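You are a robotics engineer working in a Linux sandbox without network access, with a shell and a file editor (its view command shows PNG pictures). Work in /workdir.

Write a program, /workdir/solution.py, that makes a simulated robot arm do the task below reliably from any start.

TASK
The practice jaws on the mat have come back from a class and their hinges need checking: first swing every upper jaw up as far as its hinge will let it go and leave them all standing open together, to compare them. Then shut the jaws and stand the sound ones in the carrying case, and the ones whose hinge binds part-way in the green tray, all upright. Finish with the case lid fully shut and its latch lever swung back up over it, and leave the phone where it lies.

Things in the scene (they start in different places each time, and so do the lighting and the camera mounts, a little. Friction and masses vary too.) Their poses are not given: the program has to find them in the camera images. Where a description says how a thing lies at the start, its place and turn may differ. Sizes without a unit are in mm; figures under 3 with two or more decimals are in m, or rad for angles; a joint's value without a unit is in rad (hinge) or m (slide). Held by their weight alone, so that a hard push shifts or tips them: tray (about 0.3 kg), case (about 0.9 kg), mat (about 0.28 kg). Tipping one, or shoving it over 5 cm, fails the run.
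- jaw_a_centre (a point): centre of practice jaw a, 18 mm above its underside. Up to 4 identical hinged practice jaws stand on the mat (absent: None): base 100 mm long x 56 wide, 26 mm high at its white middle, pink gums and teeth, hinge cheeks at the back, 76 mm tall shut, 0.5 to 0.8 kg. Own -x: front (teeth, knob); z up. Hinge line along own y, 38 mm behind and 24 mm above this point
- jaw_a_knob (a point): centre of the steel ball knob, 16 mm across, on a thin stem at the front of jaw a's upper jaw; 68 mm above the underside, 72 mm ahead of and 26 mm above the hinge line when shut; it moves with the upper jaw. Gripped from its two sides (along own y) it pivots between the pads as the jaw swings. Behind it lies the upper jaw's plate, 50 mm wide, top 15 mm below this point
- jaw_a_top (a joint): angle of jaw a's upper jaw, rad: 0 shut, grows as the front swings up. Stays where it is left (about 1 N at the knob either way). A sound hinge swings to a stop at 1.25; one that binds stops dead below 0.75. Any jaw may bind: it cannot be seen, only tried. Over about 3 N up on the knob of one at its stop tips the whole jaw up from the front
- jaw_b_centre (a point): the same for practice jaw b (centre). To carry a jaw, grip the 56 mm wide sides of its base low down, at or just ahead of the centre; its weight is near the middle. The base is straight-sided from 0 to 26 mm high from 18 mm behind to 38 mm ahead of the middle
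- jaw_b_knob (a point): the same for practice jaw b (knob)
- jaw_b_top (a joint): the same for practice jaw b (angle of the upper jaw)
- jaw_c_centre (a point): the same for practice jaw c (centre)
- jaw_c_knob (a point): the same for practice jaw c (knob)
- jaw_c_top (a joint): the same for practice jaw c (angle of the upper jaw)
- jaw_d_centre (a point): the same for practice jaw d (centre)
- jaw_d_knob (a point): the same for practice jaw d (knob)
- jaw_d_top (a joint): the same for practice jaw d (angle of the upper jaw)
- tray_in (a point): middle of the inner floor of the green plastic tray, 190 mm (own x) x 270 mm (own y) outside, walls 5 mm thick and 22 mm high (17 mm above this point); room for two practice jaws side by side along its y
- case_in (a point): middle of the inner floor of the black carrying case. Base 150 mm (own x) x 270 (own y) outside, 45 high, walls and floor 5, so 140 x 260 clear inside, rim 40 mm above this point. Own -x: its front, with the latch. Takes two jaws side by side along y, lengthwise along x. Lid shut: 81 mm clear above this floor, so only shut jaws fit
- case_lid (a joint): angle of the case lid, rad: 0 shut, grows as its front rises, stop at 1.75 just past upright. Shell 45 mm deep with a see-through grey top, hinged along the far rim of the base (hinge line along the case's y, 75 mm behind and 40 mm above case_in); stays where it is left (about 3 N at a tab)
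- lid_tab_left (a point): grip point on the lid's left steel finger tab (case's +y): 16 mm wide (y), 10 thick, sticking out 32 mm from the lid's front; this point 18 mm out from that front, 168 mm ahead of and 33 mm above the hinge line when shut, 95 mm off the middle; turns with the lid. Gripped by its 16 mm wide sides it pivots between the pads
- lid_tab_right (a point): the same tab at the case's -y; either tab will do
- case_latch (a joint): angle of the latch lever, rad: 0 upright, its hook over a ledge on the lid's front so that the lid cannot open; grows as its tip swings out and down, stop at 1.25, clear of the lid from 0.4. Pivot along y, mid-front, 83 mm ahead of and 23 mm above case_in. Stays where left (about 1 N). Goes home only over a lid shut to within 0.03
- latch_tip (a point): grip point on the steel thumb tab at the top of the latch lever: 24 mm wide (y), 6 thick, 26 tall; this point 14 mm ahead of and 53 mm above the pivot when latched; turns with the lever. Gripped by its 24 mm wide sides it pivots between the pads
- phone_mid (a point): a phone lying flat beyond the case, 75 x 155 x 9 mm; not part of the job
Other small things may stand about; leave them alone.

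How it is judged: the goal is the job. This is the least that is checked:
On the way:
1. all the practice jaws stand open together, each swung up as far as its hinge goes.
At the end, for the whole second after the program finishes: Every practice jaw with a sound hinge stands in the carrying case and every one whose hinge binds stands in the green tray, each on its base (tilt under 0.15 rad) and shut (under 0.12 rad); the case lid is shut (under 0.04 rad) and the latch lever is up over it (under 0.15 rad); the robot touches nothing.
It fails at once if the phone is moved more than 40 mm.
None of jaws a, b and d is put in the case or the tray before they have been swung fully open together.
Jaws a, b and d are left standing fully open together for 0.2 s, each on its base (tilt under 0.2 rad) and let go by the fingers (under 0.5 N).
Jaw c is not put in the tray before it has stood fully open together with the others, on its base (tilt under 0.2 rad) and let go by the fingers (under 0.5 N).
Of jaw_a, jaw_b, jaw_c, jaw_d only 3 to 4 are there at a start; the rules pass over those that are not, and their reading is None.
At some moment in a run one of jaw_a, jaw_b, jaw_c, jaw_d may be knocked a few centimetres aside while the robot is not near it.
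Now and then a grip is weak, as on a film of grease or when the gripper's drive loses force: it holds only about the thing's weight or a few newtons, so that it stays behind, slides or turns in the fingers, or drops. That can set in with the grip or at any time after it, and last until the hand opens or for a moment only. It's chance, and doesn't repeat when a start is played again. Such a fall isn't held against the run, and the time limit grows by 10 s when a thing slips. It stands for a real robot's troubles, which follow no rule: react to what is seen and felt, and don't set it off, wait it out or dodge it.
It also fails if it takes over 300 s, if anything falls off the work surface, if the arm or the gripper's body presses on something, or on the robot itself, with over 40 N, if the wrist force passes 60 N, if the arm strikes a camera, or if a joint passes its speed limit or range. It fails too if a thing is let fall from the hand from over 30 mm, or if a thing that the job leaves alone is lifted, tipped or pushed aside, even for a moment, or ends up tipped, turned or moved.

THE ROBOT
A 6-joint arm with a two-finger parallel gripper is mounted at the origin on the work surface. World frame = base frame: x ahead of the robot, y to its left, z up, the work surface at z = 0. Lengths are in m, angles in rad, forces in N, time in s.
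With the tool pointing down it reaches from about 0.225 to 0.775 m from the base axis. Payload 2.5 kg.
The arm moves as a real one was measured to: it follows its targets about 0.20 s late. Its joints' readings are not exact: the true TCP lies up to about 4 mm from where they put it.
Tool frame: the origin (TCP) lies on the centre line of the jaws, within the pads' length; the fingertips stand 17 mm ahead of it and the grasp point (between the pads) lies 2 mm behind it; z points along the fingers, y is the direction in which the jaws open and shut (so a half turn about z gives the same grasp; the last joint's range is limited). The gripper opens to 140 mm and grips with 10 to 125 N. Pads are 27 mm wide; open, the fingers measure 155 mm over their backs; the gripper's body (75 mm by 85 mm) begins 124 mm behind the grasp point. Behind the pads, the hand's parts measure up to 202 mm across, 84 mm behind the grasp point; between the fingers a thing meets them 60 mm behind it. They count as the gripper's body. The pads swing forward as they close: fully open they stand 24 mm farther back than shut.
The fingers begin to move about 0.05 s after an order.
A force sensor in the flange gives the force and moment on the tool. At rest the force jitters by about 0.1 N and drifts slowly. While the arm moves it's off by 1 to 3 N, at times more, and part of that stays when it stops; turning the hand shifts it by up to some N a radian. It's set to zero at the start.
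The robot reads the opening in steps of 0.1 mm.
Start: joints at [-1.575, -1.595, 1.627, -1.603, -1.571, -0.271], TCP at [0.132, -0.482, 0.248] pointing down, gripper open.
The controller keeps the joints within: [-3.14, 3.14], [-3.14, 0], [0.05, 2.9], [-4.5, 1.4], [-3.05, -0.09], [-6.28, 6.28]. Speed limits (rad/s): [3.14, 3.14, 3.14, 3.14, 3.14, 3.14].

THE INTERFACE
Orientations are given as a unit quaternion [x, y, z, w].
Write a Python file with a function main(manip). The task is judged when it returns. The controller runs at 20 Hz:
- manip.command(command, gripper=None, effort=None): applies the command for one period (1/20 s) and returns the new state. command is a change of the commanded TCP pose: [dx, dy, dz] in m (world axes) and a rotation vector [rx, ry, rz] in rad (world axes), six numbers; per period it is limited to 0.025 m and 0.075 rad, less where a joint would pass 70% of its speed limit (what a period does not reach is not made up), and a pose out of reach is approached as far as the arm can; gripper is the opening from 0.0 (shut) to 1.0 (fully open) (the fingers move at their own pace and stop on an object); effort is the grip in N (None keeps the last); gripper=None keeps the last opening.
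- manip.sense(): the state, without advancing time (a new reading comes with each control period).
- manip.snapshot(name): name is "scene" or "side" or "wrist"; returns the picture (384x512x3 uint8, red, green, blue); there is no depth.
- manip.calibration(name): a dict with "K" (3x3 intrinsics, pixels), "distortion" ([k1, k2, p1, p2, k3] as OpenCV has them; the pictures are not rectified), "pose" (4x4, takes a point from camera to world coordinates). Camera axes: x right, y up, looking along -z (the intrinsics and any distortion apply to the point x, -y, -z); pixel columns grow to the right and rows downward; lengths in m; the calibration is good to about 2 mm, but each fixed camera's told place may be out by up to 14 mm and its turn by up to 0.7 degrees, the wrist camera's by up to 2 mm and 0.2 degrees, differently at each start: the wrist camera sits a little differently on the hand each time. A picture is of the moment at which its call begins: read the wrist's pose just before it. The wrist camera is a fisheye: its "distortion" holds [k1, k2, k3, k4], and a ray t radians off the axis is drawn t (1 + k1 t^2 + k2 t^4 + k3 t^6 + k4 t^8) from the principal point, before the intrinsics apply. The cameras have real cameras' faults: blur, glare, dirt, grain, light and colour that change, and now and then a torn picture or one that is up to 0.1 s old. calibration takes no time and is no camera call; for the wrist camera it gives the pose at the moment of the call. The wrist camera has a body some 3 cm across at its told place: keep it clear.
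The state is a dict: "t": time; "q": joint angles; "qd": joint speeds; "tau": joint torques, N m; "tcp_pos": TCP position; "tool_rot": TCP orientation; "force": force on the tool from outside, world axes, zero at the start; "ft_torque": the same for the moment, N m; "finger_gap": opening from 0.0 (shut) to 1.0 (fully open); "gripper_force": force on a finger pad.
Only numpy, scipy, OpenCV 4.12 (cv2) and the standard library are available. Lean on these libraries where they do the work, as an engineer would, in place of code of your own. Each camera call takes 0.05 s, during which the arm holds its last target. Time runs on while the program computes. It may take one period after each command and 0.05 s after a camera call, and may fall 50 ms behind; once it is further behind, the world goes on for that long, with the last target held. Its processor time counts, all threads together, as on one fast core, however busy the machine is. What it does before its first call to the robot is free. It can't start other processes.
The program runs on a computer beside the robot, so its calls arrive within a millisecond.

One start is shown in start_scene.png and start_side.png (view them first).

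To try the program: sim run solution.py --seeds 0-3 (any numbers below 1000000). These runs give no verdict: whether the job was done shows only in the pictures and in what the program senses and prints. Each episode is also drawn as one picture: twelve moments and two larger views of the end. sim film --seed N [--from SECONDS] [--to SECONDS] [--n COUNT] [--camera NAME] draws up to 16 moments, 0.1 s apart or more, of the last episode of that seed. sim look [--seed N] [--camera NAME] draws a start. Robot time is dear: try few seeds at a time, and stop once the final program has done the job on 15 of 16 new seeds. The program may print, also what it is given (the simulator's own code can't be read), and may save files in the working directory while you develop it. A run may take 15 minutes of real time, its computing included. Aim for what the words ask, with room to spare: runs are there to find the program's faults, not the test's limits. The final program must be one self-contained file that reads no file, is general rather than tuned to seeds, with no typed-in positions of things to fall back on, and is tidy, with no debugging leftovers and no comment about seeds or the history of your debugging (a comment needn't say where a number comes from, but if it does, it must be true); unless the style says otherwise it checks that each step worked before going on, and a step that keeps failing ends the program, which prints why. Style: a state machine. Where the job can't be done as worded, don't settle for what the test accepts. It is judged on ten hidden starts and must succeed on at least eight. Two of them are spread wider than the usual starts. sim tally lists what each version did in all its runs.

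View /workdir/start_scene.png

View /workdir/start_side.png

```bash
cd /workdir; ls -la; sim --help; nproc; python3 -c "import sys,numpy,scipy,cv2;print(sys.version,numpy.__version__,scipy.__version__,cv2.__version__)"; pip list 2>/dev/null
```

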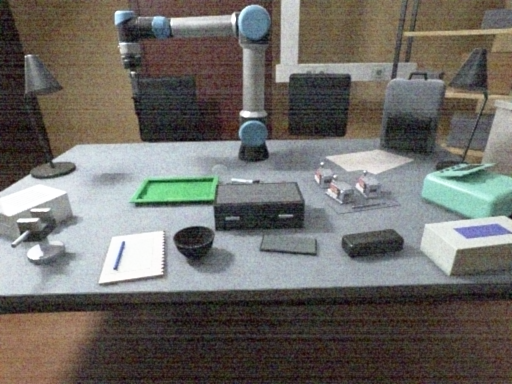

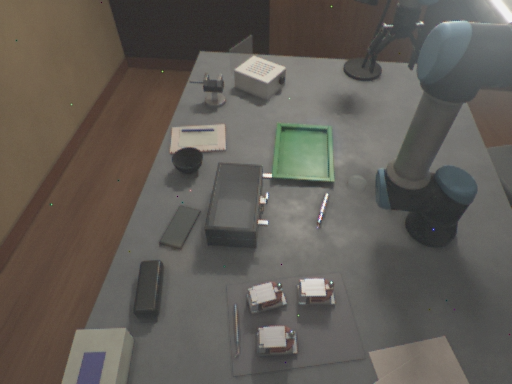

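```text
total 596
drwxr-xr-x  3 agent agent   4096 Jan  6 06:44 .
drwxr-xr-x 23 root  root    4096 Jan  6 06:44 ..
drwxr-xr-x  2 agent agent   4096 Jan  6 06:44 pics
-rw-r--r--  1 agent agent 354612 Jan  1  1970 start_scene.png
-rw-r--r--  1 agent agent 239711 Jan  1  1970 start_side.png
usage: sim [-h] {run,look,film,tally} ...

positional arguments:
  {run,look,film,tally}

options:
  -h, --help            show this help message and exit
4
3.13.15 (main, Aug  5 2026, 12:25:43) [GCC 15.3.0] 2.3.5 1.16.1 4.12.0
```

```bash
cd /workdir; for c in run look film tally; do sim $c --help; done; ls pics; sim tally; python3 -c "
import cv2
for n in ['scene','side']:
    im=cv2.imread(f'start_{n}.png'); cv2.imwrite(f'/tmp/{n}.png',cv2.resize(im,None,fx=3,fy=3,interpolation=cv2.INTER_CUBIC))"
```

View /tmp/side.png

```text
usage: sim run [-h] [--seeds SEEDS] [--film] program

positional arguments:
  program

options:
  -h, --help     show this help message and exit
  --seeds SEEDS
  --film
usage: sim look [-h] [--seed SEED] [--camera CAMERA]

options:
  -h, --help       show this help message and exit
  --seed SEED
  --camera CAMERA
usage: sim film [-h] [--seed SEED] [--from START] [--to STOP] [--n N]
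                [--camera CAMERA]

options:
  -h, --help       show this help message and exit
  --seed SEED
  --from START
  --to STOP
  --n N
  --camera CAMERA
usage: sim tally [-h] [program]

positional arguments:
  program

options:
  -h, --help  show this help message and exit
no runs yet
```

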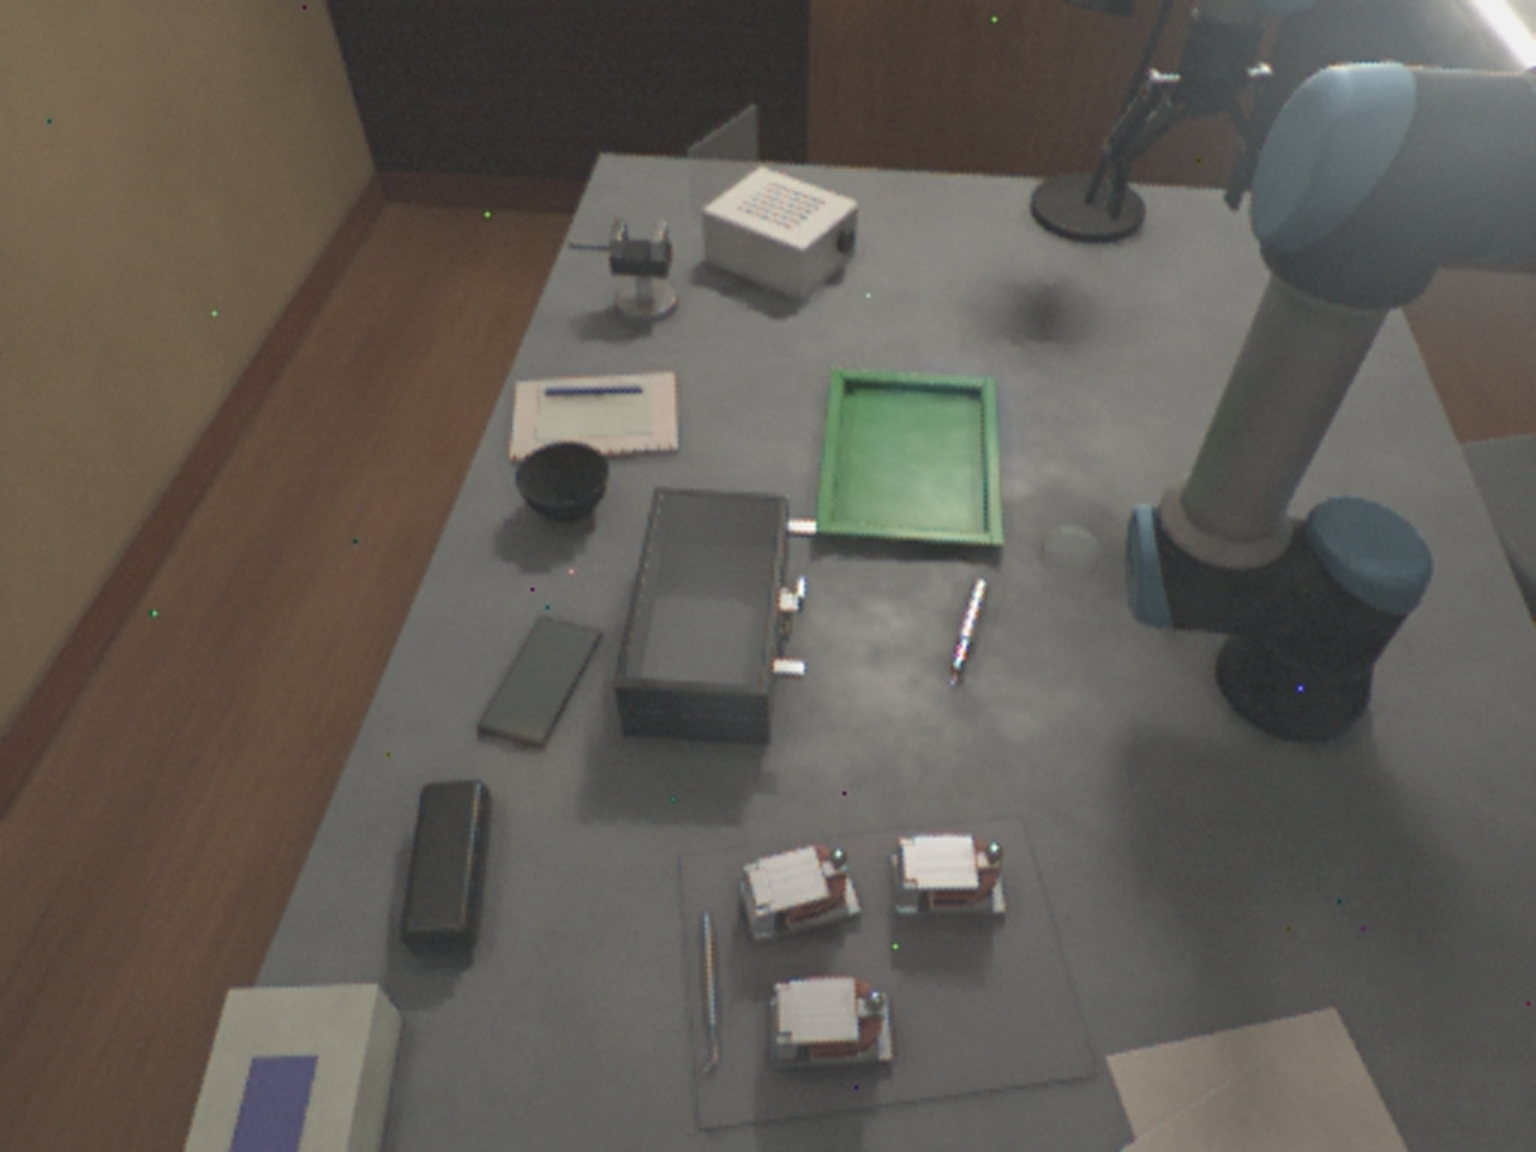

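```bash
cd /workdir; for s in 1 2 3 4 5 6 7 8 9 10 11 12; do sim look --seed $s --camera side; done; sim look --seed 1 --camera wrist; sim look --seed 1; ls pics
```

```text
picture: /workdir/pics/look_1.png
picture: /workdir/pics/look_2.png
picture: /workdir/pics/look_3.png
picture: /workdir/pics/look_4.png
picture: /workdir/pics/look_5.png
picture: /workdir/pics/look_6.png
picture: /workdir/pics/look_7.png
picture: /workdir/pics/look_8.png
picture: /workdir/pics/look_9.png
picture: /workdir/pics/look_10.png
picture: /workdir/pics/look_11.png
picture: /workdir/pics/look_12.png
picture: /workdir/pics/look_13.png
picture: /workdir/pics/look_14.png
look_1.png
look_10.png
look_11.png
look_12.png
look_13.png
look_14.png
look_2.png
look_3.png
look_4.png
look_5.png
look_6.png
look_7.png
look_8.png
look_9.png
```

```bash
cd /workdir; python3 -c "
import cv2,numpy as np
ims=[cv2.imread(f'pics/look_{i}.png') for i in range(1,15)]
print([i.shape for i in ims])
cv2.imwrite('/tmp/m.png',np.vstack([np.hstack(ims[i:i+4]) for i in (0,4,8)]))"
```

View /tmp/m.png

View /workdir/pics/look_13.png

```text
[(384, 512, 3), (384, 512, 3), (384, 512, 3), (384, 512, 3), (384, 512, 3), (384, 512, 3), (384, 512, 3), (384, 512, 3), (384, 512, 3), (384, 512, 3), (384, 512, 3), (384, 512, 3), (384, 512, 3), (384, 512, 3)]
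```

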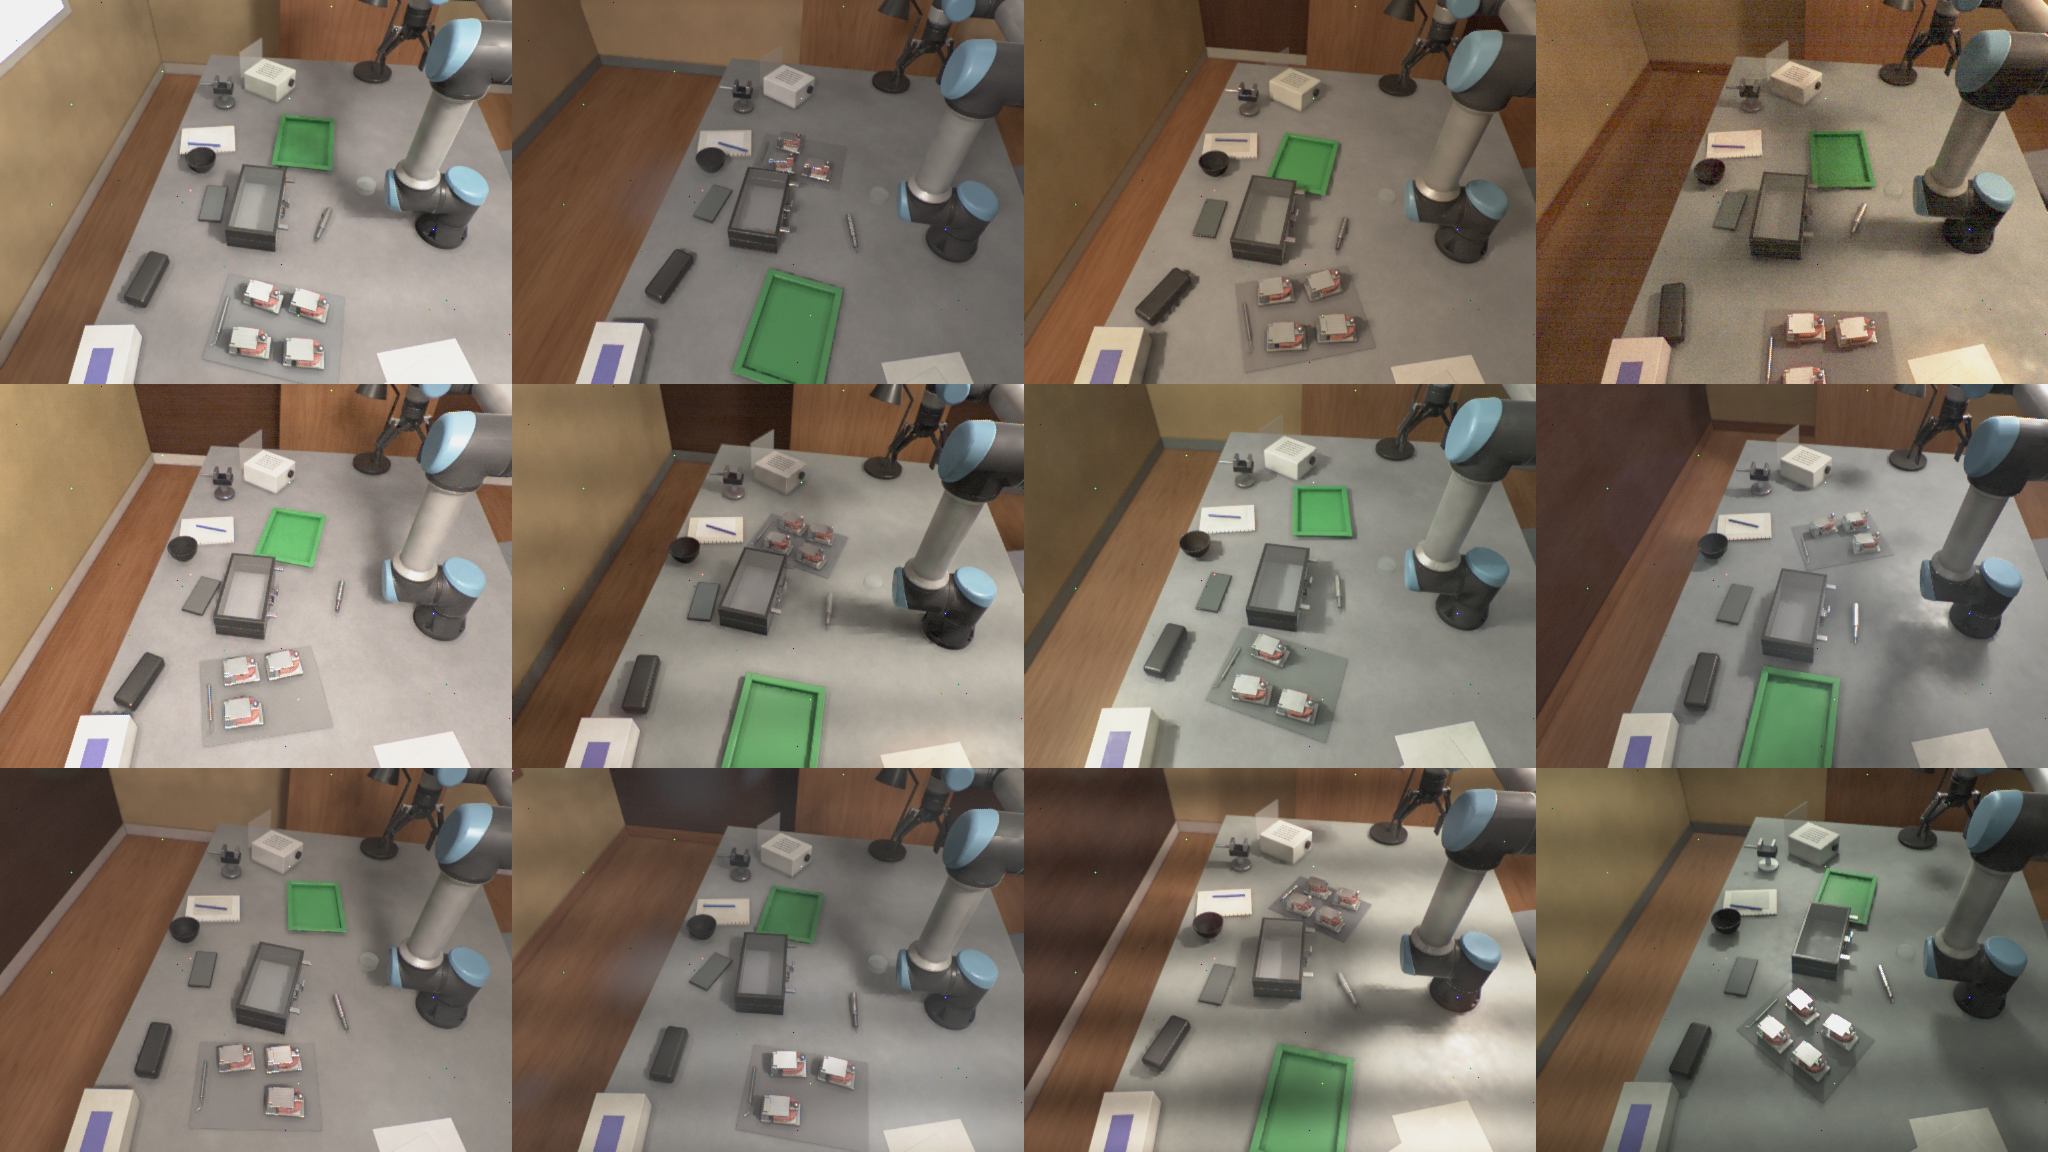

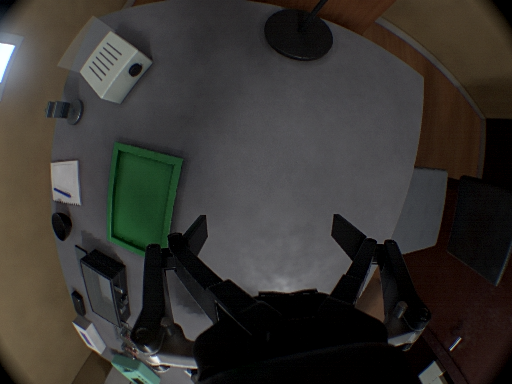

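```bash
mkdir -p /workdir/dev /workdir/data; cd /workdir; cat > dev/probe0.py <<'E'
import numpy as np
from scipy.spatial.transform import Rotation as R
def main(m):
    np.set_printoptions(precision=4,suppress=True)
    s=m.sense(); print(s)
    for n in ('scene','side','wrist'): print(n,m.calibration(n))
    T=np.eye(4);T[:3,:3]=R.from_quat(s['tool_rot']).as_matrix();T[:3,3]=s['tcp_pos']
    print(T);print(np.linalg.inv(T)@np.array(m.calibration('wrist')['pose']))
    for g in (0.0,0.5,1.0):
        for i in range(36):
            s=m.command([0]*6,g,10); print(round(s['finger_gap'],3),end=' ')
        print()
E
sim run dev/probe0.py --seeds 1
```

```text
seed 1: ran (6.7 s)
  peaks (forces smoothed over 0.04 s; joint_speed as a share of its limit): {'wrist_N': 0.35, 'joint_speed': 0.0}
  printed:
    {'t': 0.0, 'q': array([-1.5753, -1.5945,  1.6272, -1.6035, -1.5708, -0.2713]), 'qd': array([-0.0004,  0.0004, -0.0016, -0.0001,  0.0025,  0.0015]), 'tau': array([  0.025 , -22.4062, -23.7055,  -2.6675,   0.0304,   0.0216]), 'tcp_pos': array([ 0.1318, -0.4823,  0.2482]), 'tool_rot': array([ 0.7949, -0.6068, -0.    ,  0.    ]), 'force': array([0., 0., 0.]), 'ft_torque': array([0.0117, 0.0078, 0.0044]), 'gripper_force': 0.0, 'finger_gap': 1.0004285714285712}
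    scene {'K': array([[338.336,   0.   , 255.5  ],
           [  0.   , 338.336, 191.5  ],
           [  0.   ,   0.   ,   1.   ]]), 'distortion': array([-0.05,  0.06,  0.  ,  0.  ,  0.  ]), 'pose': array([[ 0.041 , -0.4076,  0.9122,  1.554 ],
           [ 0.9991,  0.0056, -0.0425, -0.0502],
           [ 0.0122,  0.9131,  0.4074,  0.5014],
           [ 0.    ,  0.    ,  0.    ,  1.    ]])}
    side {'K': array([[369.616 ,   0.    , 258.4227],
           [  0.    , 369.728 , 193.2013],
           [  0.    ,   0.    ,   1.    ]]), 'distortion': array([ 0.0059, -0.0444, -0.0001, -0.0001,  0.03  ]), 'pose': array([[-0.9916,  0.0897, -0.0937,  0.462 ],
           [-0.1292, -0.7449,  0.6545,  0.7475],
           [-0.0111,  0.6611,  0.7502,  0.949 ],
           [ 0.    ,  0.    ,  0.    ,  1.    ]])}
    wrist {'K': array([[198.5376,   0.    , 255.18  ],
           [  0.    , 198.5568, 198.5688],
           [  0.    ,   0.    ,   1.    ]]), 'distortion': array([-0.0225,  0.0023, -0.0018, -0.    ]), 'pose': array([[-0.9649,  0.2555,  0.0609,  0.1691],
           [-0.2627, -0.9388, -0.2228, -0.5513],
           [ 0.0002, -0.2309,  0.973 ,  0.4543],
           [ 0.    ,  0.    ,  0.    ,  1.    ]])}
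    [[ 0.2636 -0.9646 -0.      0.1318]
     [-0.9646 -0.2636 -0.     -0.4823]
     [ 0.      0.     -1.      0.2482]
     [ 0.      0.      0.      1.    ]]
    [[-0.001   0.973   0.2309  0.0763]
     [ 1.      0.001   0.     -0.0178]
     [-0.0002  0.2309 -0.973  -0.2061]
     [ 0.      0.      0.      1.    ]]
    1.0 0.929 0.841 0.751 0.662 0.573 0.483 0.394 0.304 0.216 0.127 0.037 0.001 0.0 0.0 0.0 0.0 0.0 0.0 0.0 0.0 0.0 0.0 0.0 0.0 0.0 0.0 0.0 0.0 0.0 0.0 0.0 0.0 0.0 0.0 0.0 
    0.0 0.07 0.16 0.249 0.338 0.428 0.495 0.5 0.5 0.5 0.5 0.5 0.5 0.5 0.5 0.5 0.5 0.5 0.5 0.5 0.5 0.5 0.5 0.5 0.5 0.5 0.5 0.5 0.5 0.5 0.5 0.5 0.5 0.5 0.5 0.5 
    0.5 0.57 0.66 0.749 0.838 0.927 0.995 0.999 1.0 1.0 1.0 1.0 1.0 1.0 1.0 1.0 1.0 1.0 1.0 1.0 1.0 1.0 1.0 1.0 1.0 1.0 1.0 1.0 1.0 1.0 1.0 1.0 1.0 1.0 1.0 1.0 
seed 1 drawn, picture: /workdir/pics/film_1_1.png
1 run
```

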